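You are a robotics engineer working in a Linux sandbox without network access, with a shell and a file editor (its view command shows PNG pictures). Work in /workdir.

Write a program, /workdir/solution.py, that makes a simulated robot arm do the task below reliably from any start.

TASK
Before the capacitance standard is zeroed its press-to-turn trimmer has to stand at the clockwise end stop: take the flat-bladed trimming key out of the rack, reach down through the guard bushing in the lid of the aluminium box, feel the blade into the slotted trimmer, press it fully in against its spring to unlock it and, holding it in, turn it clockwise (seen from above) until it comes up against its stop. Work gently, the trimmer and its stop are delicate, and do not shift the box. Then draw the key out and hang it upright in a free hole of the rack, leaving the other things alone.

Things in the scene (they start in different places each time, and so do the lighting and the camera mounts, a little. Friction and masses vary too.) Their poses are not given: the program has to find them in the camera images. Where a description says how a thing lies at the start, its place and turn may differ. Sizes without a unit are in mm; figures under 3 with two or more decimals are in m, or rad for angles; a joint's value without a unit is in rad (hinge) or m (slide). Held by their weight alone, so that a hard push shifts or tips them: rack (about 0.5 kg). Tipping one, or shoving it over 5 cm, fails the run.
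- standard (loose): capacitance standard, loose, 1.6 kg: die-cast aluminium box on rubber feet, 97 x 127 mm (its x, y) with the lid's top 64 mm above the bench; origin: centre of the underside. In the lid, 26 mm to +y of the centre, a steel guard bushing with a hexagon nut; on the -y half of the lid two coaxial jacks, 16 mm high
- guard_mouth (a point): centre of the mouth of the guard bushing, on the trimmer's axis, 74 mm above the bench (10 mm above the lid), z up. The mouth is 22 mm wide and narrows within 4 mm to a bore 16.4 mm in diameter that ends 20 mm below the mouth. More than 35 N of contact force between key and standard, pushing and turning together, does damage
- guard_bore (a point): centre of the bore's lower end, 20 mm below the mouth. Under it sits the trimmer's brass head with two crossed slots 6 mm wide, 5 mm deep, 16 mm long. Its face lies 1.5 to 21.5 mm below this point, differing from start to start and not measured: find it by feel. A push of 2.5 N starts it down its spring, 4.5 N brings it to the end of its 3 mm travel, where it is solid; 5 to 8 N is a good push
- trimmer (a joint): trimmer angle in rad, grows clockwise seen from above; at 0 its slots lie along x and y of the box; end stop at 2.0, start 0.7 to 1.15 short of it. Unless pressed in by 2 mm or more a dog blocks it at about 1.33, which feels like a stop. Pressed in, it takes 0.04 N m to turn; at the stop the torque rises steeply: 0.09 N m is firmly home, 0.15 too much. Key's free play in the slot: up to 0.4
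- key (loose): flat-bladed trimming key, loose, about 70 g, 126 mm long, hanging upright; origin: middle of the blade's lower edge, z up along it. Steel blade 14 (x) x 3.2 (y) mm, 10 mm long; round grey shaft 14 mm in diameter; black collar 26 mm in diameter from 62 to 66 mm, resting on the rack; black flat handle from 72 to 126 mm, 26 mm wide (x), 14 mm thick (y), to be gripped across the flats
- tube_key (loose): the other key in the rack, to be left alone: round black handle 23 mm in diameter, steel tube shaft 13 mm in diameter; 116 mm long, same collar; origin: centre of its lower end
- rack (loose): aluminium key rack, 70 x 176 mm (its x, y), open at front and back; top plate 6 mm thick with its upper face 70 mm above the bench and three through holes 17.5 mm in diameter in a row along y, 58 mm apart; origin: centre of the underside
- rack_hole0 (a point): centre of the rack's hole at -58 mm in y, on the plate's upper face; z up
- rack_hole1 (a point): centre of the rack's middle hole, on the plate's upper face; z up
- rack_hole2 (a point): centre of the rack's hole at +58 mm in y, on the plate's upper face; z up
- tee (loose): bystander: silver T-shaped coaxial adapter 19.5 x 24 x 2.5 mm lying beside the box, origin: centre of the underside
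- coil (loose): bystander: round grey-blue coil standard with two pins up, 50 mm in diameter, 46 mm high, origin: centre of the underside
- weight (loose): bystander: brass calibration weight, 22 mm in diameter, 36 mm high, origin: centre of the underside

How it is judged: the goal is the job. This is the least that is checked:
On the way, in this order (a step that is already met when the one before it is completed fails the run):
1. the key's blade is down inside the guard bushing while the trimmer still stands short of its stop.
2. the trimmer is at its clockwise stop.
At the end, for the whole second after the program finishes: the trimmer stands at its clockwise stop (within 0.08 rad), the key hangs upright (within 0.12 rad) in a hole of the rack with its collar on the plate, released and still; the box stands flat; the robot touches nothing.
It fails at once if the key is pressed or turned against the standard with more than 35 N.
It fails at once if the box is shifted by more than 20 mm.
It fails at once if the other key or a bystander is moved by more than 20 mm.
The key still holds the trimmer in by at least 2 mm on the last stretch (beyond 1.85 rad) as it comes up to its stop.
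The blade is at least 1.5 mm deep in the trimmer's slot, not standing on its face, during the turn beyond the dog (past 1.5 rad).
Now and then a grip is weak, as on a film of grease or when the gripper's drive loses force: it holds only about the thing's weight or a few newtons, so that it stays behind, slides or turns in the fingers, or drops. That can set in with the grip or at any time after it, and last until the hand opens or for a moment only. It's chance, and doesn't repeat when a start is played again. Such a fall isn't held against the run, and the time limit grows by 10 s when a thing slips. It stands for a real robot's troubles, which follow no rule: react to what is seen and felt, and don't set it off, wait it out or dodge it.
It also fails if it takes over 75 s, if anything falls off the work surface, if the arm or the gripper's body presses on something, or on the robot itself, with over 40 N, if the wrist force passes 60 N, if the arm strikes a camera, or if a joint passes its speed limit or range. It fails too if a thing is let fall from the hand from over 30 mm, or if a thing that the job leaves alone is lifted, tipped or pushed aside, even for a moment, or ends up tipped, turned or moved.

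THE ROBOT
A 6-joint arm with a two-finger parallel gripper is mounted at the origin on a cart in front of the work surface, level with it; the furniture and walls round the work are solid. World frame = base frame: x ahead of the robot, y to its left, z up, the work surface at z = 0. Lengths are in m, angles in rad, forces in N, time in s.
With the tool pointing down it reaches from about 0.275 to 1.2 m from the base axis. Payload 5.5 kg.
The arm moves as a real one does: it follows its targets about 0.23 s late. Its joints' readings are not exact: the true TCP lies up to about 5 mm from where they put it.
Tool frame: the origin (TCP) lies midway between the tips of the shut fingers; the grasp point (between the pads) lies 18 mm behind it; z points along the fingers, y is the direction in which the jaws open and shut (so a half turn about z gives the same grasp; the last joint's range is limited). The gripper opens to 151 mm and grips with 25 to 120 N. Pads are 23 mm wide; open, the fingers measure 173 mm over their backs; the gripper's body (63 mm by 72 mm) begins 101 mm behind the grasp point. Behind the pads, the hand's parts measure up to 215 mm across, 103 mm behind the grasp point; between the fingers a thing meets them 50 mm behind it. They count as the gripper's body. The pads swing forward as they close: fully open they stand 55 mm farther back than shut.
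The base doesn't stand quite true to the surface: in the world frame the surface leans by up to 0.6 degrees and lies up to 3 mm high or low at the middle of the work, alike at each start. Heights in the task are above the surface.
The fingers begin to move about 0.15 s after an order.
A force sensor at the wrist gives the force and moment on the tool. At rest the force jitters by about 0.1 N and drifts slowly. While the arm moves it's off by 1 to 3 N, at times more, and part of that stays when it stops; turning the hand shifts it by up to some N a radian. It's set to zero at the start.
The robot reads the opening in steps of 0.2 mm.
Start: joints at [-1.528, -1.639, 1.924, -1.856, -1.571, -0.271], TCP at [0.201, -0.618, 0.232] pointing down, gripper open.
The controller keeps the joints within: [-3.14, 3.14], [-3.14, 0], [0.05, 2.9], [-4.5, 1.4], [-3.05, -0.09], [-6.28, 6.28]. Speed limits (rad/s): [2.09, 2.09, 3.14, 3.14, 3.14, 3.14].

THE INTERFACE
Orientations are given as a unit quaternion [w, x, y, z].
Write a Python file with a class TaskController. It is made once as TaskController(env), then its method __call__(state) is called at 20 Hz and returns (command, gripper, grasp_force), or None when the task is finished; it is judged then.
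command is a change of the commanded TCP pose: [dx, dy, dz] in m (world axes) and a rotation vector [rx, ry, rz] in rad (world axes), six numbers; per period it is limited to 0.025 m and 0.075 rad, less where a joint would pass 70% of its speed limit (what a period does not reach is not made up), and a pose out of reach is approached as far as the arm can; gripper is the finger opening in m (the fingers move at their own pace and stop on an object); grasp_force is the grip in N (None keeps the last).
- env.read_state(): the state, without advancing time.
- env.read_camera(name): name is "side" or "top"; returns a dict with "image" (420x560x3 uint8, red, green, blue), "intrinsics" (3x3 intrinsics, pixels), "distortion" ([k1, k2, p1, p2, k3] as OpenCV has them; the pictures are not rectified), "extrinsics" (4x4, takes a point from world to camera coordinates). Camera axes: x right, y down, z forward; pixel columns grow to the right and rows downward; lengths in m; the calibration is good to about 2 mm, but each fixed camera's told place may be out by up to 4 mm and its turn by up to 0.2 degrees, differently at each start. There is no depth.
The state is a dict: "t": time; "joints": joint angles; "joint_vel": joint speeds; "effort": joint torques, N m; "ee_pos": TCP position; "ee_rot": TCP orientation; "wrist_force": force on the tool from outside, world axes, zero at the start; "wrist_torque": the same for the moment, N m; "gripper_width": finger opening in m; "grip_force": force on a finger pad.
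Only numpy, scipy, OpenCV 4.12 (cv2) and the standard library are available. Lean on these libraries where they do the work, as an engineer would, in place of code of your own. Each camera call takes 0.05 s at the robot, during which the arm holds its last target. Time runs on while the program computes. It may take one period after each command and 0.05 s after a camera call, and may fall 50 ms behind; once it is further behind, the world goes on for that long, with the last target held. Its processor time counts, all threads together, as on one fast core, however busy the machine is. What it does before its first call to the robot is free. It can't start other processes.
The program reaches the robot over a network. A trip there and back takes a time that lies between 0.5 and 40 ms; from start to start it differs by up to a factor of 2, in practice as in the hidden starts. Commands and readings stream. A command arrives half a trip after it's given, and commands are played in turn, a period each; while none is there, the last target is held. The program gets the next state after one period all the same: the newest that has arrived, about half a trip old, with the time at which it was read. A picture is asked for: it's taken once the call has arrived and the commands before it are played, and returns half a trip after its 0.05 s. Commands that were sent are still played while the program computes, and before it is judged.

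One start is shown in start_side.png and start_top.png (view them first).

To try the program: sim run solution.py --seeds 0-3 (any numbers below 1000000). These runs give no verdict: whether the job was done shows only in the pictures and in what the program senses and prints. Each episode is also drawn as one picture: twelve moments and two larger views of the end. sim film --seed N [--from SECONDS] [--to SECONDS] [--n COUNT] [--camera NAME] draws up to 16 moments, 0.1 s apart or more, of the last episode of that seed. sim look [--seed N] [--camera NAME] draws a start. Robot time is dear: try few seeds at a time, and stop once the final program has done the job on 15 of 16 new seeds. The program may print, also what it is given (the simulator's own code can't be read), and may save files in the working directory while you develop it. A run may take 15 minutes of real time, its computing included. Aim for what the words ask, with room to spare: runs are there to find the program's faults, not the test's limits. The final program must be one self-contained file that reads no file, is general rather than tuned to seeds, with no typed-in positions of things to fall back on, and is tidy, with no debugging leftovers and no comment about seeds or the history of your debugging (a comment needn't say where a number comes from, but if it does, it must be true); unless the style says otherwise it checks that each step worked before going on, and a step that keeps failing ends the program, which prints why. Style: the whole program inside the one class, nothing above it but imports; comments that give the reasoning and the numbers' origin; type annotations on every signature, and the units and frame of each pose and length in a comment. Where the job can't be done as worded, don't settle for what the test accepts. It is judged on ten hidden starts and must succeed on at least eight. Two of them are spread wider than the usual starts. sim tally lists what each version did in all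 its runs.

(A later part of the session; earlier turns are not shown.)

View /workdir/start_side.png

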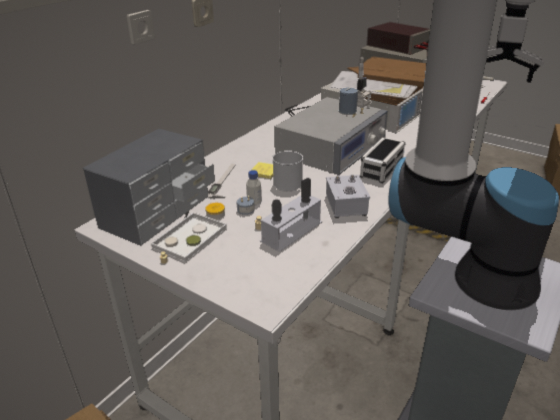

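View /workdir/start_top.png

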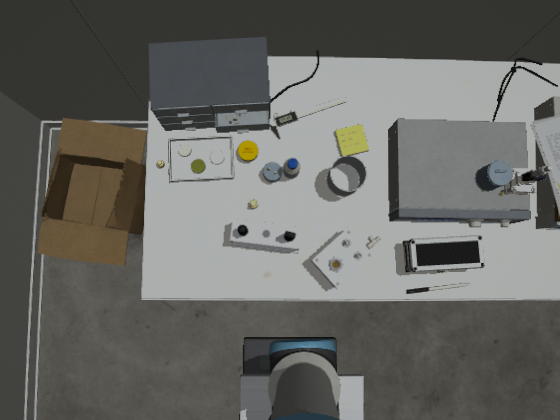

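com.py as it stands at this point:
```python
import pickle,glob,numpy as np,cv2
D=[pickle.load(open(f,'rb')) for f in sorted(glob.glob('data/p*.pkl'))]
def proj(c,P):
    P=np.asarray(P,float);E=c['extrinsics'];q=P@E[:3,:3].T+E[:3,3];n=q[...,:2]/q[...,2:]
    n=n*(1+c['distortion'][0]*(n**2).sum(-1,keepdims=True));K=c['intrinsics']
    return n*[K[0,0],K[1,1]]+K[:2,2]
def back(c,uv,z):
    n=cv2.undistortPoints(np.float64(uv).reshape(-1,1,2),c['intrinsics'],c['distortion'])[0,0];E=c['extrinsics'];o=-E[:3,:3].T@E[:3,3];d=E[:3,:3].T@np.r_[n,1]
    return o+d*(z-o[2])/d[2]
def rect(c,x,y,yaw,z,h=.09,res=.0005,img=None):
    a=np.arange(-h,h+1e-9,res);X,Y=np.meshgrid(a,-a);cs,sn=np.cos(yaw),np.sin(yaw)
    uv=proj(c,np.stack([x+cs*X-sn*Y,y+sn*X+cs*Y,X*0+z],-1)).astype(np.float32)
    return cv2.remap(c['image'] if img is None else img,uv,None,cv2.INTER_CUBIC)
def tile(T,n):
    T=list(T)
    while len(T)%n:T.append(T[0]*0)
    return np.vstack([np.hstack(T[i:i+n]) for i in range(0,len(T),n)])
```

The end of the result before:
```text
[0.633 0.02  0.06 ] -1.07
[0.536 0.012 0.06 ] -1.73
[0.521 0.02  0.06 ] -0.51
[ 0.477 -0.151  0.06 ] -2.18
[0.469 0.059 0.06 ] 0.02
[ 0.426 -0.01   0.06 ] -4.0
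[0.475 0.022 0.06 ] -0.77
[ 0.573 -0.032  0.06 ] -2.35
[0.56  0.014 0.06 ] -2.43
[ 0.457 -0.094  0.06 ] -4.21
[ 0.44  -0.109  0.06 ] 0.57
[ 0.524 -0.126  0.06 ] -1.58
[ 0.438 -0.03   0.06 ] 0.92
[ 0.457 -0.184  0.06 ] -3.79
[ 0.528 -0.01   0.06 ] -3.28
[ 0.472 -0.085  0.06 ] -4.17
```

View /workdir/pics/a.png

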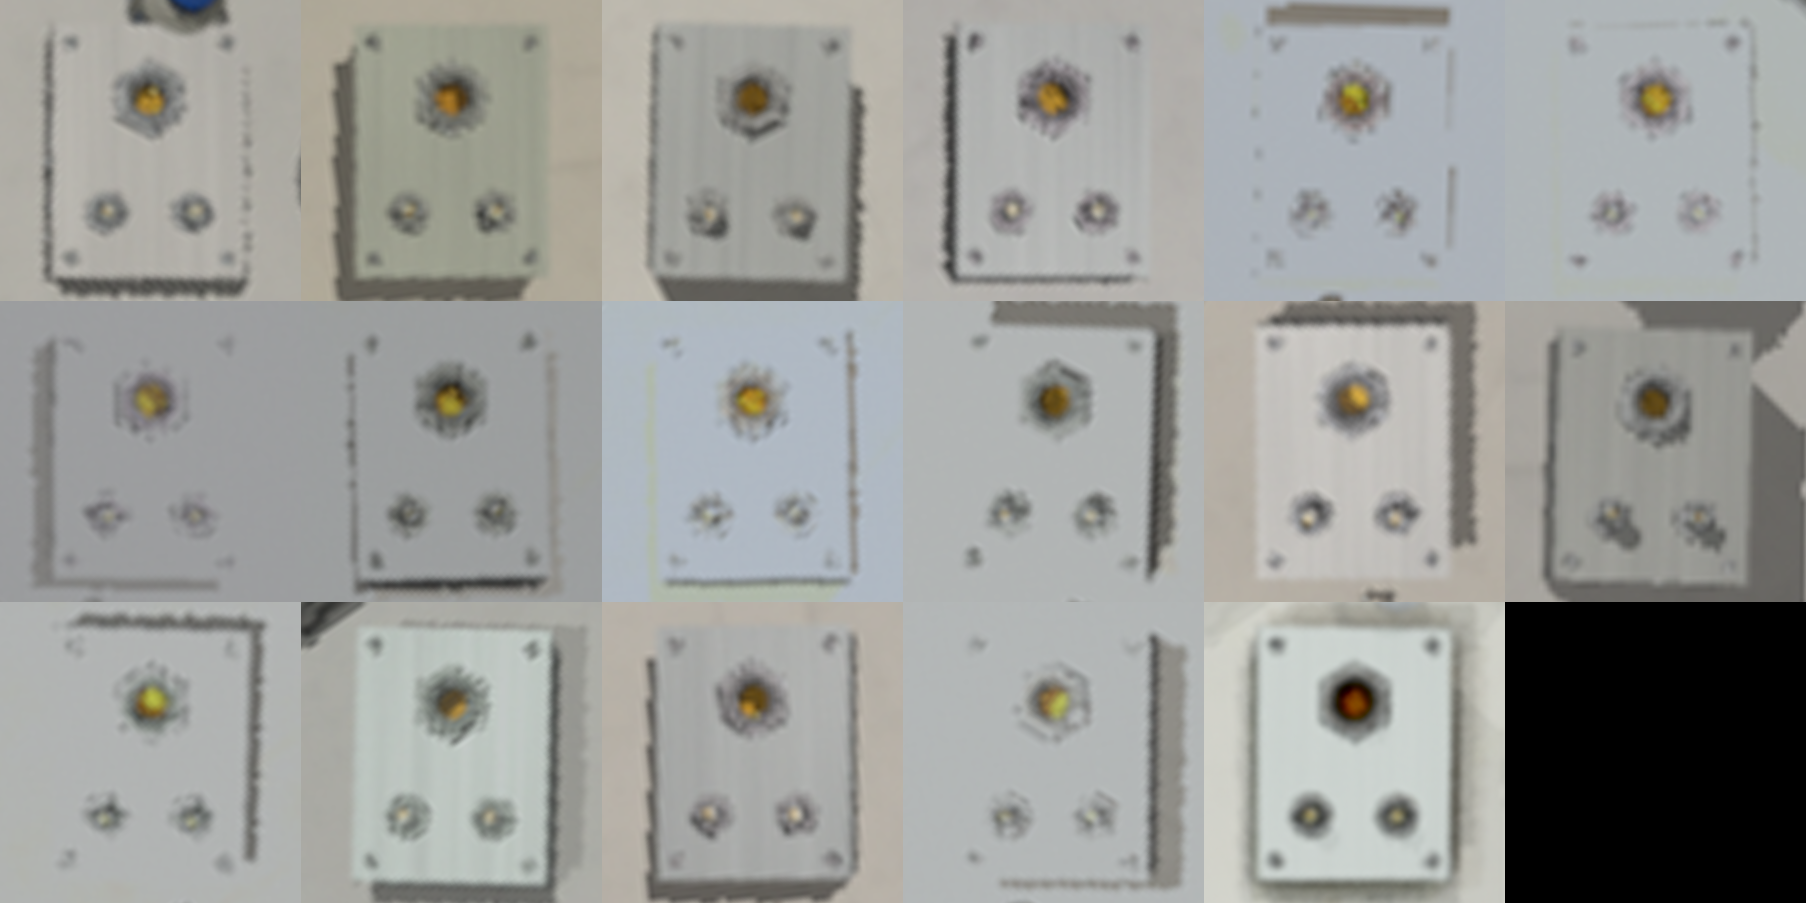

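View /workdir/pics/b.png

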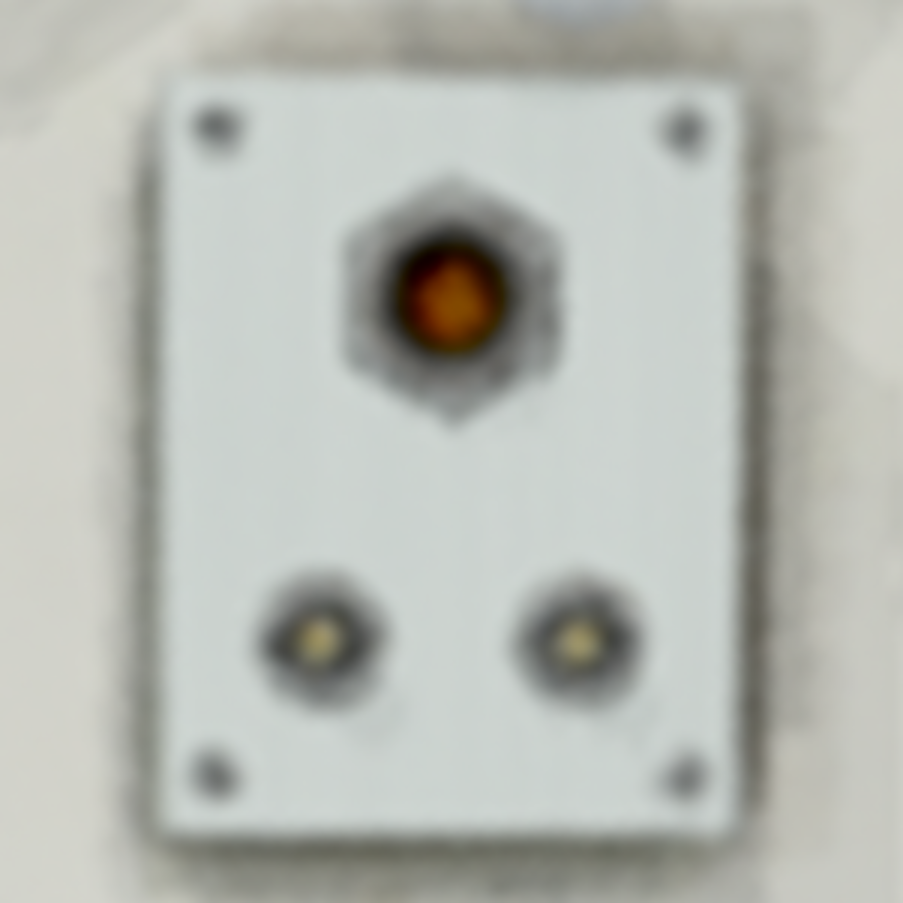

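```bash
cd /workdir; cat > part_vision.py <<'E'
    # ------------------------------------------------------------------
    # Camera geometry
    # ------------------------------------------------------------------

    def snap(self, name: str) -> dict:
        """Take a picture; it carries its camera's name and a grey copy (float, 0..255)."""
        view = dict(self.env.read_camera(name), name=name)
        view["grey"] = cv2.cvtColor(view["image"], cv2.COLOR_RGB2GRAY).astype(np.float32)
        return view

    def project(self, view: dict, points: np.ndarray) -> np.ndarray:
        """World points (..., 3) in m -> pixels (..., 2), with the fingertip correction."""
        pose = view["extrinsics"]
        pixels, _ = cv2.projectPoints(
            np.array(points, float).reshape(-1, 3), cv2.Rodrigues(pose[:3, :3])[0],
            pose[:3, 3], view["intrinsics"], view["distortion"])
        return pixels.reshape(*np.shape(points)[:-1], 2) + self.pixel_shift[view["name"]]

    def on_plane(self, view: dict, pixels: np.ndarray, height: float) -> np.ndarray:
        """Pixels (n, 2) -> world points (n, 3) in m where their rays meet z = height (m)."""
        ideal = cv2.undistortPoints(
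            (np.array(pixels, float) - self.pixel_shift[view["name"]]).reshape(-1, 1, 2),
            view["intrinsics"], view["distortion"])[:, 0]
        pose = np.linalg.inv(view["extrinsics"])
        rays = np.c_[ideal, np.ones(len(ideal))] @ pose[:3, :3].T
        return pose[:3, 3] + rays * (height - pose[2, 3]) / rays[:, 2:]

    @staticmethod
    def sample(image: np.ndarray, pixels: np.ndarray) -> np.ndarray:
        """Bilinear values of a one-channel image at pixels (..., 2)."""
        return ndimage.map_coordinates(image, [pixels[..., 1], pixels[..., 0]], order=1, mode="nearest")

    def within_reach(self, points: np.ndarray) -> np.ndarray:
        """Which world points (n, 3), m, lie ahead of the robot and in its downward reach."""
        radius = np.hypot(points[:, 0], points[:, 1])
        return (points[:, 0] > 0) & (radius > self.REACH[0]) & (radius < self.REACH[1])

    # ------------------------------------------------------------------
    # Black things (keys, fingertips): convex parts fitted to their outlines
    # ------------------------------------------------------------------

    @staticmethod
    def block(width: float, thickness: float, low: float, high: float) -> np.ndarray:
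        """Corners (8, 3) of a block round its owner's z axis; all in m, owner's frame."""
        return np.array(list(itertools.product(
            (-width / 2, width / 2), (-thickness / 2, thickness / 2), (low, high))))

    @staticmethod
    def lathe(profile: list[tuple[float, float]]) -> np.ndarray:
        """Points (n, 3) of a round part from (radius, z) pairs; all in m, owner's frame."""
        angles = np.linspace(0, 2 * np.pi, 16, endpoint=False)
        return np.array([(r * np.cos(a), r * np.sin(a), z) for r, z in profile for a in angles])

    def outlines(self, view: dict, parts: list[np.ndarray], origin: np.ndarray,
                 turn: Rotation) -> list[np.ndarray]:
        """Pixel polygons of convex parts (m, own frame) placed at a world pose (origin in m)."""
        pixels = self.project(view, turn.apply(np.vstack(parts)) + origin)
        groups = np.split(pixels, np.cumsum([len(part) for part in parts])[:-1])
        return [group[cv2.convexHull(group.astype(np.float32), returnPoints=False)[:, 0]]
                for group in groups]

    @staticmethod
    def outside_by(polygons: list[np.ndarray], pixels: np.ndarray) -> np.ndarray:
        """How far (px) pixels (n, 2) lie outside the union of convex polygons; < 0 inside."""
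        distances = []
        for polygon in polygons:
            sides = np.roll(polygon, -1, axis=0) - polygon
            normals = sides[:, ::-1] * [1, -1] / (np.linalg.norm(sides, axis=1, keepdims=True) + 1e-12)
            distances.append((pixels @ normals.T - (polygon * normals).sum(axis=1)).max(axis=1))
        return np.min(distances, axis=0)

    def black_edges(self, view: dict, polygons: list[np.ndarray], margin: float) -> np.ndarray:
        """Sub-pixel points (n, 2) on edges of black, at most margin (px) outside the polygons.

        An edge lies halfway between the darkest and the brightest value near it,
        which holds for any exposure and background.
        """
        corners = np.vstack(polygons)
        x0, y0 = np.maximum(corners.min(axis=0) - margin - 3, 0).astype(int)
        x1, y1 = np.maximum(corners.max(axis=0) + margin + 4, 0).astype(int)
        grey = view["grey"][y0:y1, x0:x1]
        if min(grey.shape) < 5:
            return np.empty((0, 2))
        dark, bright = ndimage.minimum_filter(grey, 5), ndimage.maximum_filter(grey, 5)
        black = np.percentile(grey, 3)
        usable = (dark < black + 25) & (bright > dark + 25)  # 25 grey levels: far above the noise
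        level = grey - (dark + bright) / 2
        points = []
        for dx, dy in ((1, 0), (0, 1)):
            here, there = level[:-1, :-1], level[dy:, dx:][:level.shape[0] - 1, :level.shape[1] - 1]
            rows, cols = np.nonzero((here * there < 0) & usable[:-1, :-1] & (np.abs(here - there) > 8))
            part = here[rows, cols] / (here[rows, cols] - there[rows, cols])
            points.append(np.c_[x0 + cols + dx * part, y0 + rows + dy * part])
        points = np.vstack(points)
        return points[self.outside_by(polygons, points) < margin]

    def black_shift(self, view: dict, polygons: list[np.ndarray], reach: int,
                    focus: list[np.ndarray] | None = None) -> tuple[np.ndarray, float]:
        """Whole-pixel shift, up to reach, that best lays the polygons on something black.

        Only the outline near the focus polygons counts, if they are given. Also returns
        the contrast across the outline there: the log of the brightness ratio.
        """
        focus = focus or polygons
        corners = np.vstack(focus)
        low, high = corners.min(axis=0).astype(int) - 3, corners.max(axis=0).astype(int) + 5
        grid = np.mgrid[low[0]:high[0], low[1]:high[1]].reshape(2, -1).T
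        grid = grid[self.outside_by(focus, grid) < 2.5]
        distance = self.outside_by(polygons, grid)
        inner, outer = grid[(distance < 0) & (distance > -2.5)], grid[distance > 0.5]
        shifts = np.mgrid[-reach:reach + 1, -reach:reach + 1].reshape(2, -1).T
        light = np.log(view["grey"] + 30)  # the 30 keeps shades of black from counting as edges
        contrast = (self.sample(light, outer + shifts[:, None]).mean(axis=1)
                    - self.sample(light, inner + shifts[:, None]).mean(axis=1))
        return shifts[np.argmax(contrast)].astype(float), float(contrast.max())

    def fit_key(self, parts: list[np.ndarray], start: np.ndarray, views: list[dict],
                yaws: Iterable[float]) -> tuple[np.ndarray, float, float]:
        """Fit an upright key near start (its origin; world, m) to the top and side views.

        Returns its origin (world, m), its yaw (rad) and the misfit, from 0 (every edge point
        on the outline) to 1. The side view gets a free shift: the cameras disagree a little.
        """
        envelope = [self.lathe([(0.015, self.COLLAR_LOW), (0.015, self.KEY_LENGTH)])]
        side_shift, _ = self.black_shift(
            views[1], self.outlines(views[1], parts, start, Rotation.identity()), 6)
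        edges = [self.black_edges(view, [p + shift for p in self.outlines(
            view, envelope, start, Rotation.identity())], 2.0)
            for view, shift in zip(views, (np.zeros(2), side_shift))]

        def misfit(x: np.ndarray) -> np.ndarray:
            """Pixel distances for x = (dx, dy in mm, world; yaw in rad; side shift in px)."""
            origin, turn = start + [x[0] / 1000, x[1] / 1000, 0], Rotation.from_euler("z", x[2])
            return np.concatenate([
                self.outside_by(self.outlines(view, parts, origin, turn), points - shift)
                for view, points, shift in zip(views, edges, (np.zeros(2), x[3:]))])

        if min(map(len, edges)) < 10:
            return start, 0.0, 1.0
        fit = min((optimize.least_squares(
            misfit, [0, 0, yaw, *side_shift], loss="cauchy", f_scale=0.5, x_scale=[2, 2, 0.3, 1, 1],
            ftol=3e-3, max_nfev=12) for yaw in yaws), key=operator.attrgetter("cost"))
        origin = start + [fit.x[0] / 1000, fit.x[1] / 1000, 0]
        # The upward part of the side view's shift gives the height: slide along the top view's ray.
        collar = origin + [0, 0, self.COLLAR_LOW]
        higher = self.on_plane(views[0], self.project(views[0], collar[None]), collar[2] + 0.001)[0]
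        per_mm = self.project(views[1], higher) - self.project(views[1], collar)
        self.dbg = (fit.x, edges, origin.copy())
        origin += (higher - collar) * (fit.x[3:] @ per_mm) / (per_mm @ per_mm)
        return origin, float(fit.x[2]), float(np.mean(np.minimum(fit.fun ** 2, 1)))

    def find_keys(self, views: list[dict]) -> tuple[np.ndarray, np.ndarray]:
        """Rough origins (world, m) of the flat key and the tube key in the top and side views."""
        top, side = views
        blackness = []
        for view, size in ((top, 7), (side, 5)):
            # Dark against its surroundings, narrower than 21 px and wider than a cable.
            light = np.log(view["grey"] + 30)
            dent = cv2.morphologyEx(light, cv2.MORPH_BLACKHAT, np.ones((21, 21), np.uint8))
            disc = cv2.getStructuringElement(cv2.MORPH_ELLIPSE, (size, size))
            blackness.append(cv2.GaussianBlur(cv2.morphologyEx(dent, cv2.MORPH_OPEN, disc), (0, 0), 2))
        peaks = (blackness[0] == ndimage.maximum_filter(blackness[0], 11)) & (blackness[0] > 0.2)
        pixels = np.argwhere(peaks)[:, ::-1]
        middle = self.HUNG_HEIGHT + 0.085  # m above the bench: about the middle of a handle
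        spots = self.on_plane(top, pixels, middle)
        beside = self.sample(ndimage.maximum_filter(blackness[1], 7), self.project(side, spots))
        score = np.minimum(blackness[0][peaks], beside) * self.within_reach(spots)
        spots = [spots[i] - [0, 0, 0.085] for i in np.argsort(-score)[:8] if score[i] > 0.15]
        # The two keys hang one or two hole pitches apart; the better way round tells which is which.
        pairs = [(i, j) for i, j in itertools.permutations(range(len(spots)), 2)
                 if min(abs(np.linalg.norm(spots[i] - spots[j]) - n * self.HOLE_PITCH) for n in (1, 2)) < 0.010]
        hung = {i for i, _ in pairs}
        flat = {i: self.fit_key(self.flat_key, spots[i], views, (0.4, 2.0)) for i in hung}
        tube = {i: self.fit_key(self.tube_key, spots[i], views, (0.0,)) for i in hung}
        misfits = [flat[i][2] + tube[j][2] for i, j in pairs]
        self.dbg2 = (np.round(np.sort(score)[::-1][:5], 2), pairs, np.round(misfits, 2))
        if not pairs or min(misfits) > 0.9:
            raise self.Failure("the two keys were not found in the pictures")
        i, j = pairs[int(np.argmin(misfits))]
        return flat[i][0], tube[j][0]

    # ------------------------------------------------------------------
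    # The box: brass seen down the bushing, confirmed by the pattern on the lid
    # ------------------------------------------------------------------

    def fit_lid(self, top: dict, mouth: np.ndarray, yaw: float) -> tuple[np.ndarray, float, float]:
        """Refine the mouth (world, m) and the box's yaw (rad) on the marks of the lid.

        Also returns the share of the lid's shading that the marks explain. The lid's own
        edges are not used: in flat light they have no contrast against the bench.
        """
        centre = self.project(top, mouth).astype(int)
        pixels = np.mgrid[-45:46, -45:46].reshape(2, -1).T + centre
        flat = Rotation.from_euler("z", -yaw).apply(self.on_plane(top, pixels, mouth[2] - 0.010) - mouth)
        pixels = pixels[(np.abs(flat[:, 0]) < 0.044) & (np.abs(flat[:, 1] + 0.026) < 0.059)]
        shade = np.log(self.sample(top["image"][..., 2].astype(float), pixels) + 30)
        per_metre = np.linalg.norm(self.project(top, mouth + [0.001, 0, 0]) - self.project(top, mouth)) * 1000
        marks = np.array(self.LID_MARKS)

        def misfit(x: np.ndarray) -> np.ndarray:
            """Shading left over for x = (dx, dy in mm, world; yaw in rad)."""
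            places = Rotation.from_euler("z", x[2]).apply(marks[:, 1:4]) + mouth + [x[0] / 1000, x[1] / 1000, 0]
            distance = spatial.distance.cdist(pixels, self.project(top, places))
            discs = special.expit((marks[:, 4] * per_metre - distance) / 0.45)  # 0.45 px: the lens's blur
            basis = np.c_[discs @ np.eye(int(marks[:, 0].max()) + 1)[marks[:, 0].astype(int)], np.ones(len(pixels))]
            return shade - basis @ np.linalg.lstsq(basis, shade, rcond=None)[0]

        fit = optimize.least_squares(misfit, [0, 0, yaw], loss="soft_l1", f_scale=0.03,
                                     x_scale=[1, 1, 0.02], ftol=1e-4, max_nfev=15)
        return mouth + [fit.x[0] / 1000, fit.x[1] / 1000, 0], float(fit.x[2]), float(1 - fit.fun.var() / shade.var())

    def find_box(self, top: dict, bench: float) -> tuple[np.ndarray, float]:
        """The mouth's centre (world, m) and the box's yaw (rad), for a bench at z = bench (m)."""
        colour = np.log(top["image"].astype(np.float32) + 30)
        warmth = colour[..., 0] - colour[..., 2]
        brass = cv2.GaussianBlur(warmth, (0, 0), 1.5) - ndimage.uniform_filter(warmth, 21)
        peaks = (brass == ndimage.maximum_filter(brass, 9)) & (brass > 0.15)
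        spots = self.on_plane(top, np.argwhere(peaks)[:, ::-1], bench + 0.060)  # about mid-bore
        spots = spots[self.within_reach(spots)]
        spots[:, 2] = bench + self.MOUTH_HEIGHT
        # Fine dark detail: strong on the nut and both jacks, absent from the bare lid between.
        detail = cv2.GaussianBlur(cv2.morphologyEx(
            np.log(top["grey"] + 30), cv2.MORPH_BLACKHAT, np.ones((9, 9), np.uint8)), (0, 0), 1.5)
        # Probes in the box's axes from the mouth, m: two jacks, then bare lid.
        probes = np.array([(x, y, -0.006) for x, y in (
            (-0.0215, -0.057), (0.0215, -0.057), (0, -0.034), (0, -0.076), (-0.032, -0.028),
            (0.032, -0.028), (-0.033, 0), (0.033, 0))])
        yaws = np.arange(0, 2 * np.pi, 0.05)
        turned = np.einsum("yij,pj->ypi", Rotation.from_euler("z", yaws[:, None]).as_matrix(), probes)
        guesses = []
        for spot in spots:
            seen = self.sample(detail, self.project(top, spot + turned))
            score = seen[:, :2].min(axis=1) - 2 * seen[:, 2:].mean(axis=1)
            guesses.append((score.max(), spot, yaws[np.argmax(score)]))
        guesses.sort(key=operator.itemgetter(0), reverse=True)
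        fits = [self.fit_lid(top, spot, yaw) for score, spot, yaw in guesses[:3] if score > 0]
        self.dbg3 = ([round(float(g[0]), 3) for g in guesses[:4]], [round(f[2], 2) for f in fits])
        if not fits or max(fit[2] for fit in fits) < 0.6:
            raise self.Failure("the box was not found in the top picture")
        return max(fits, key=operator.itemgetter(2))[:2]
E
cat > head_v.py <<'E'
import itertools, operator
from typing import Iterable
import cv2, numpy as np
from scipy import ndimage, optimize, spatial, special
from scipy.spatial.transform import Rotation
class TaskController:
    class Failure(Exception): pass
    REACH=(0.275,1.2); COLLAR_LOW=.062; KEY_LENGTH=.126; HUNG_HEIGHT=.008; HOLE_PITCH=.058; MOUTH_HEIGHT=.074
    LID_MARKS=[(0,0,0,-.008,.009),(1,0,0,-.006,.019),
      *[(2,x,-.057,-.005,.0105) for x in(-.0215,.0215)],*[(3,x,-.057,.004,.003) for x in(-.0215,.0215)],
      *[(4,x,y,-.009,.0035) for x in(-.039,.039) for y in(.028,-.080)]]
    def __init__(self,env):
        self.env=env; self.pixel_shift={'top':np.zeros(2),'side':np.zeros(2)}
        collar=self.lathe([(.013,.062),(.013,.066)]); neck=self.lathe([(.007,.066),(.007,.074)])
        self.flat_key=[collar,neck,self.block(.026,.014,.072,.126)]
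        self.tube_key=[collar,neck,self.lathe([(.007,.070),(.0115,.078),(.0115,.1045),(.010,.110),(.006,.1145),(.002,.116)])]
E
cat head_v.py part_vision.py > vis.py; cat > t1.py <<'E'
from com import *
import time,sys,importlib
TC=importlib.import_module(sys.argv[1] if len(sys.argv)>1 else 'vis').TaskController
class Env:
    def __init__(s,d):s.d=d
    def read_camera(s,n):return s.d[n][0]
T=[];G=np.load('gt_box.npy');L=[]
from scipy.spatial.transform import Rotation as R
for k,d in enumerate(D):
    c=TC(Env(d));V=[c.snap('top'),c.snap('side')];t=time.process_time()
    f,u=c.find_keys(V);t1=time.process_time();m,y=c.find_box(V[0],0);t2=time.process_time()
    print(k,c.dbg2,c.dbg3,np.round([t1-t,t2-t1],2))
    for parts,o,ys in((c.flat_key,f,(0,1.05,2.1)),(c.tube_key,u,(0,))):
        o=o.copy();o2,yaw,mis=c.fit_key(parts,o,V,ys);x,edges,og=c.dbg
        if len(ys)>1:
            v=f-u;ry=np.arctan2(v[1],v[0])
            print('    key',np.round(o2,4),'yaw rel rack',round((yaw-ry+np.pi/2)%np.pi-np.pi/2,2),round(mis,2),np.round(x[3:],1),'dist',np.linalg.norm(v[:2]).round(4),'box',np.round(m,4),round(y,2))
        for v,e,sh in zip(V,edges,(0,x[3:])):
            P=[p+sh for p in c.outlines(v,parts,og,R.from_euler('z',yaw))];cc=np.vstack(P);x0,y0=np.int32((cc.min(0)+cc.max(0))/2)-[10,18];K=7
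            im=cv2.resize(v['image'][y0:y0+37,x0:x0+21,::-1],None,fx=K,fy=K,interpolation=0);im=(255*(im/255)**.6).astype(np.uint8)
            for p in P:cv2.polylines(im,[np.int32((p-[x0,y0]+.5)*K)],True,(0,255,0))
            for q in e:cv2.circle(im,tuple(np.int32((q-[x0,y0]+.5)*K).tolist()),1,(0,0,255),-1)
            T.append(im)
    im=rect(V[0],m[0],m[1],y,.066,.095,.0006)[...,::-1].copy();h=im.shape[0]//2
    for g,x,yy,z,r in c.LID_MARKS:cv2.circle(im,(int(h+x/.0006+.5),int(h-yy/.0006+.5)),int(r/.0006),(0,0,255))
    L.append(im)
cv2.imwrite('pics/a.png',tile(T[:64],12));cv2.imwrite('pics/b.png',tile(L[:18],6))
E
python3 t1.py
```

View /workdir/pics/a.png

View /workdir/pics/b.png

```text
0 (array([1.22, 1.2 , 0.77, 0.49, 0.43], dtype=float32), [(0, 1), (1, 0), (3, 5), (5, 3)], array([0.6 , 0.91, 1.52, 1.5 ])) ([0.447, 0.264, 0.17, 0.154], [0.27, 0.94, 0.24]) [0.15 0.07]
    key [ 0.5201  0.2754 -0.0011] yaw rel rack -0.03 0.32 [1.4 0.4] dist 0.1172 box [0.6328 0.0207 0.074 ] 5.21
1 (array([1.18, 1.17, 0.78, 0.72, 0.69], dtype=float32), [(0, 1), (1, 0), (3, 5), (4, 5), (5, 3), (5, 4), (6, 7), (7, 6)], array([0.85, 0.57, 1.03, 1.29, 1.13, 1.19, 1.11, 1.13])) ([0.348, 0.218, 0.142, 0.139], [0.23, 0.92, 0.1]) [0.33 0.07]
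    key [0.483  0.1614 0.0116] yaw rel rack 0.1 0.3 [0.5 0.1] dist 0.1153 box [0.5365 0.0112 0.074 ] 4.54
2 (array([1.03, 1.03, 0.97, 0.93, 0.92], dtype=float32), [(0, 1), (1, 0), (5, 6), (6, 5)], array([1.07, 0.59, 1.28, 1.18])) ([0.331, 0.239, 0.18, 0.13], [0.2, 0.11, 0.86]) [0.21 0.05]
    key [0.5564 0.2832 0.0026] yaw rel rack -0.53 0.33 [-1.2 -0.1] dist 0.1161 box [0.5208 0.0194 0.074 ] 5.75
3 (array([0.89, 0.85, 0.8 , 0.79, 0.77], dtype=float32), [(0, 1), (1, 0), (2, 5), (3, 4), (4, 3), (5, 2)], array([0.53, 0.98, 1.08, 2.  , 2.  , 1.14])) ([0.613, 0.228, 0.167, 0.099], [0.27, 0.92, 0.1]) [0.19 0.05]
    key [0.5374 0.331  0.0082] yaw rel rack 0.31 0.32 [-1.  -0.2] dist 0.1157 box [ 0.4778 -0.1513  0.074 ] 4.1
Traceback (most recent call last):
  File "/workdir/t1.py", line 11, in <module>
    f,u=c.find_keys(V);t1=time.process_time();m,y=c.find_box(V[0],0);t2=time.process_time()
                                                  ~~~~~~~~~~^^^^^^^^
  File "/workdir/vis.py", line 255, in find_box
    raise self.Failure("the box was not found in the top picture")
vis.TaskController.Failure: the box was not found in the top picture
```

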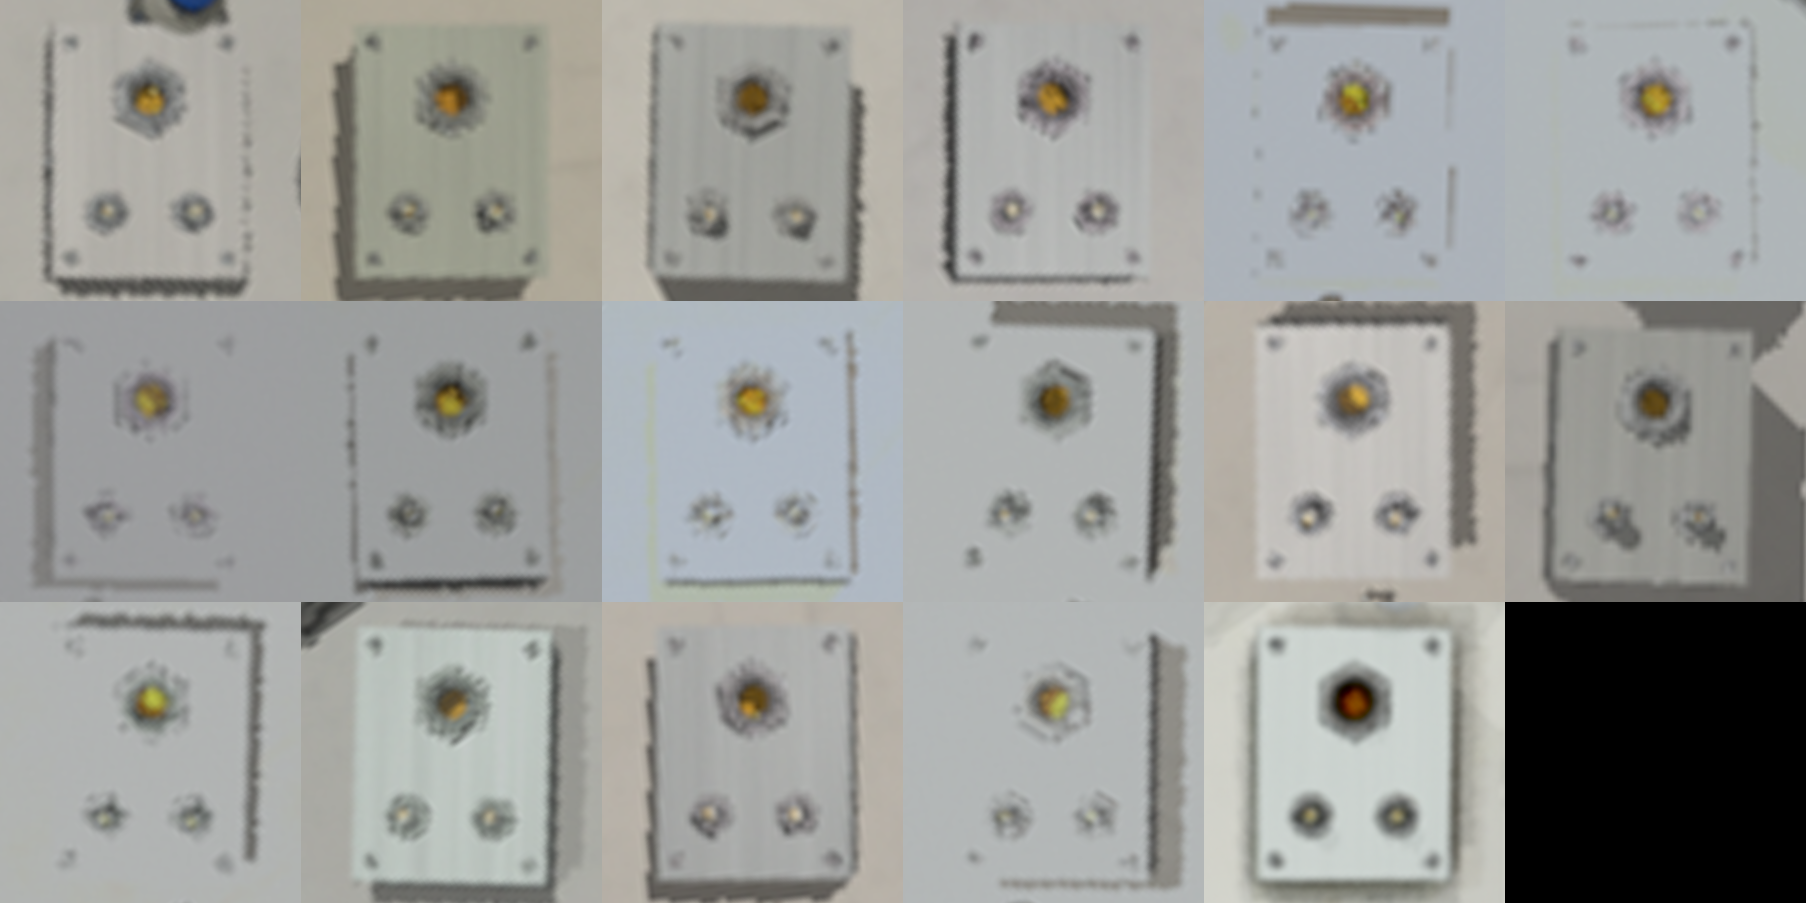

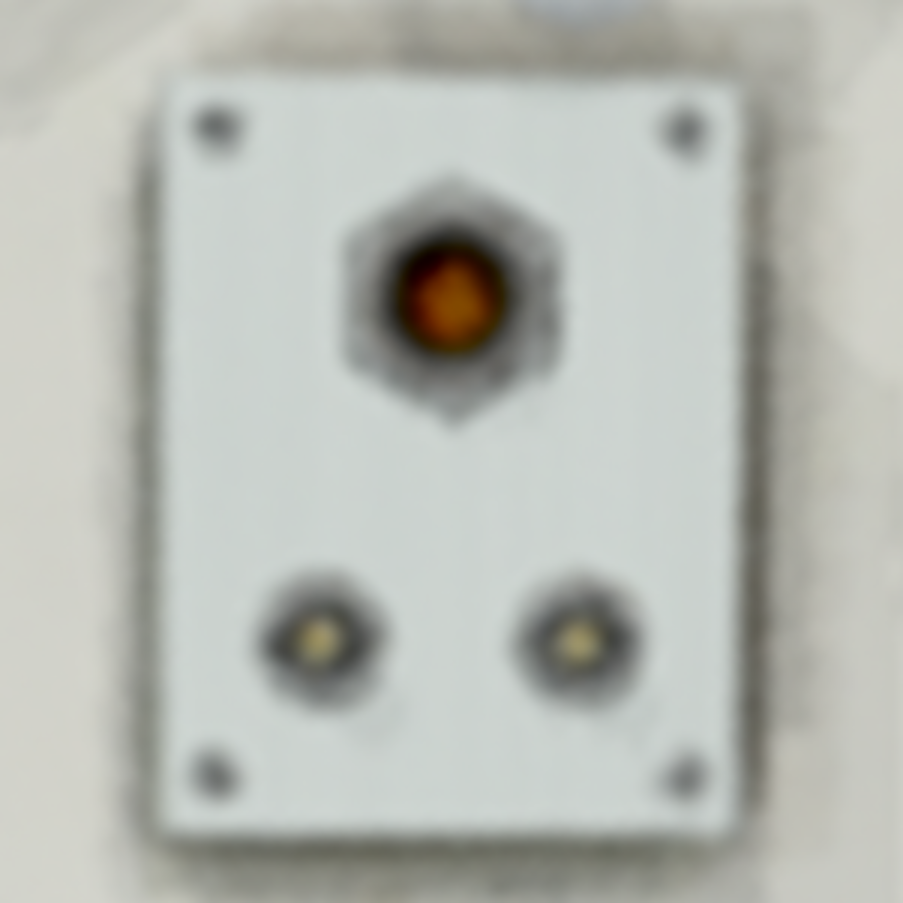

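```bash
cd /workdir; python3 - <<'E'
s=open('part_vision.py').read()
s=s.replace("score = seen[:, :2].min(axis=1) - 2 * seen[:, 2:].mean(axis=1)","score = seen[:, :2].min(axis=1) / (seen[:, 2:].mean(axis=1) + 0.01)")
s=s.replace("guesses[:3] if score > 0]","guesses[:5] if score > 1.5]")
open('part_vision.py','w').write(s)
E
cat head_v.py part_vision.py > vis.py; python3 t1.py
```

View /workdir/pics/a.png

View /workdir/pics/b.png

```text
0 (array([1.22, 1.2 , 0.77, 0.49, 0.43], dtype=float32), [(0, 1), (1, 0), (3, 5), (5, 3)], array([0.6 , 0.91, 1.52, 1.5 ])) ([18.845, 13.979, 8.707, 7.712], [0.94, 0.27, 0.24, 0.3, 0.1]) [0.16 0.1 ]
    key [ 0.5201  0.2754 -0.0011] yaw rel rack -0.03 0.32 [1.4 0.4] dist 0.1172 box [0.6328 0.0207 0.074 ] 5.21
1 (array([1.18, 1.17, 0.78, 0.72, 0.69], dtype=float32), [(0, 1), (1, 0), (3, 5), (4, 5), (5, 3), (5, 4), (6, 7), (7, 6)], array([0.85, 0.57, 1.03, 1.29, 1.13, 1.19, 1.11, 1.13])) ([12.591, 11.24, 4.9, 3.705], [0.92, 0.24, 0.24, 0.21, 0.1]) [0.36 0.16]
    key [0.483  0.1614 0.0116] yaw rel rack 0.1 0.3 [0.5 0.1] dist 0.1153 box [0.5365 0.0112 0.074 ] 4.54
2 (array([1.03, 1.03, 0.97, 0.93, 0.92], dtype=float32), [(0, 1), (1, 0), (5, 6), (6, 5)], array([1.07, 0.59, 1.28, 1.18])) ([14.258, 10.856, 4.152, 4.122], [0.2, 0.86, 0.11, 0.38, 0.57]) [0.2 0.1]
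    key [0.5564 0.2832 0.0026] yaw rel rack -0.53 0.33 [-1.2 -0.1] dist 0.1161 box [0.5208 0.0194 0.074 ] 5.75
3 (array([0.89, 0.85, 0.8 , 0.79, 0.77], dtype=float32), [(0, 1), (1, 0), (2, 5), (3, 4), (4, 3), (5, 2)], array([0.53, 0.98, 1.08, 2.  , 2.  , 1.14])) ([23.345, 13.461, 5.327, 4.182], [0.27, 0.92, 0.69, 0.1, 0.28]) [0.2 0.1]
    key [0.5374 0.331  0.0082] yaw rel rack 0.31 0.32 [-1.  -0.2] dist 0.1157 box [ 0.4778 -0.1513  0.074 ] 4.1
4 (array([0.98, 0.92, 0.76, 0.76, 0.74], dtype=float32), [(0, 1), (1, 0), (3, 6), (4, 6), (6, 3), (6, 4)], array([0.69, 1.01, 1.11, 1.2 , 1.12, 1.26])) ([26.17, 12.538, 6.504, 3.901], [0.28, 0.93, 0.09, 0.11, 0.19]) [0.27 0.1 ]
    key [0.4668 0.3484 0.0087] yaw rel rack -0.6 0.38 [-0.2 -0.1] dist 0.1151 box [0.4693 0.0592 0.074 ] 6.29
5 (array([1.05, 1.04, 0.7 , 0.68, 0.51], dtype=float32), [(0, 1), (1, 0)], array([0.58, 0.89])) ([21.45, 9.416, 4.244, 4.203], [0.3, 0.96, 0.1, 0.17, 0.58]) [0.11 0.15]
    key [0.5309 0.1584 0.0058] yaw rel rack 0.26 0.28 [-0.9 -0.1] dist 0.1155 box [ 0.4264 -0.01    0.074 ] 2.3
6 (array([0.82, 0.72, 0.53, 0.5 , 0.42], dtype=float32), [(0, 1), (1, 0)], array([0.36, 0.74])) ([17.268, 11.986, 8.084, 4.247], [0.26, 0.93, 0.41, 0.09, 0.51]) [0.11 0.08]
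    key [0.5252 0.3064 0.0061] yaw rel rack 0.42 0.22 [-0.8 -0.1] dist 0.1157 box [0.4754 0.0216 0.074 ] 5.49
7 (array([1.01, 0.99, 0.73, 0.71, 0.65], dtype=float32), [(0, 1), (1, 0)], array([0.48, 0.81])) ([25.299, 24.309, 10.312, 4.285], [0.94, 0.27, 0.42, 0.1, 0.15]) [0.11 0.08]
    key [0.5407 0.1317 0.0067] yaw rel rack 0.03 0.23 [ 0.1 -0. ] dist 0.1162 box [ 0.5728 -0.0322  0.074 ] 3.95
8 (array([0.94, 0.9 , 0.8 , 0.79, 0.78], dtype=float32), [(0, 1), (1, 0), (2, 5), (2, 7), (3, 4), (4, 3), (5, 2), (7, 2)], array([0.52, 1.01, 1.25, 1.28, 1.01, 1.12, 1.04, 1.22])) ([17.219, 15.705, 7.876, 6.175], [0.29, 0.93, 0.08, 0.09, 0.09]) [0.34 0.09]
    key [0.4287 0.2455 0.0137] yaw rel rack -0.02 0.31 [1.1 0.2] dist 0.1157 box [0.5604 0.0148 0.074 ] 3.87
9 (array([1.03, 1.  , 0.71, 0.59, 0.58], dtype=float32), [(0, 1), (1, 0), (3, 5), (5, 3)], array([0.97, 0.7 , 1.19, 1.26])) ([18.116, 14.959, 4.2, 3.488], [0.91, 0.23, 0.1, 0.59, 0.22]) [0.18 0.1 ]
    key [ 0.4285  0.2173 -0.0016] yaw rel rack -0.16 0.32 [1. 0.] dist 0.1167 box [ 0.4566 -0.0934  0.074 ] 2.05
10 (array([0.94, 0.86, 0.77, 0.7 , 0.62], dtype=float32), [(0, 5), (1, 3), (3, 1), (5, 0)], array([1.17, 0.54, 0.7 , 1.19])) ([20.314, 19.442, 12.958, 3.208], [0.91, 0.58, 0.25, 0.09, 0.24]) [0.2  0.09]
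    key [0.4519 0.0624 0.0028] yaw rel rack 0.0 0.18 [-0.5  0.3] dist 0.1166 box [ 0.4393 -0.1095  0.074 ] 0.58
11 (array([0.84, 0.73, 0.57, 0.47, 0.47], dtype=float32), [(0, 1), (1, 0)], array([0.45, 0.82])) ([9.723, 9.264, 5.709, 4.062], [0.55, 0.24, 0.75, 0.09, 0.57]) [0.1  0.09]
    key [0.4357 0.1215 0.0121] yaw rel rack 0.22 0.22 [-4.9 -0.5] dist 0.1159 box [0.6753 0.2671 0.074 ] 1.79
12 (array([1.01, 0.99, 0.75, 0.66, 0.57], dtype=float32), [(0, 1), (1, 0)], array([0.58, 0.95])) ([29.264, 20.099, 5.355, 4.702], [0.29, 0.91, 0.58, 0.11, 0.63]) [0.12 0.09]
    key [0.4532 0.1128 0.0079] yaw rel rack 0.28 0.28 [0.  0.3] dist 0.1163 box [ 0.4388 -0.0308  0.074 ] 0.9
13 (array([0.83, 0.78, 0.62, 0.55, 0.54], dtype=float32), [(0, 1), (1, 0), (3, 5), (5, 3)], array([0.35, 0.72, 1.13, 1.15])) ([20.329, 16.139, 8.808, 4.235], [0.28, 0.92, 0.64, 0.1, 0.26]) [0.21 0.11]
    key [0.4626 0.1034 0.0065] yaw rel rack 0.42 0.23 [1.8 0.2] dist 0.1161 box [ 0.4572 -0.1822  0.074 ] 2.48
14 (array([1.06, 1.04, 0.78, 0.65, 0.59], dtype=float32), [(0, 1), (1, 0), (3, 4), (3, 6), (4, 3), (6, 3), (6, 7), (7, 6)], array([0.98, 0.58, 1.24, 1.66, 1.26, 1.65, 1.64, 1.47])) ([11.628, 10.863, 4.716, 3.223], [0.9, 0.24, 0.1, 0.59, 0.68]) [0.26 0.09]
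    key [0.4317 0.2584 0.0098] yaw rel rack -0.09 0.33 [-0.3 -0.1] dist 0.1163 box [ 0.5278 -0.0097  0.074 ] 3.01
15 (array([0.65, 0.64, 0.63, 0.56, 0.54], dtype=float32), [(0, 2), (1, 3), (2, 0), (3, 1)], array([0.44, 1.02, 0.85, 1.17])) ([23.878, 20.818, 5.254, 2.701], [0.28, 0.65, 0.1, 0.19, 0.56]) [0.21 0.17]
    key [0.4605 0.0679 0.0046] yaw rel rack 0.3 0.25 [1.1 0.3] dist 0.1167 box [ 0.4726 -0.0859  0.074 ] 3.62
```

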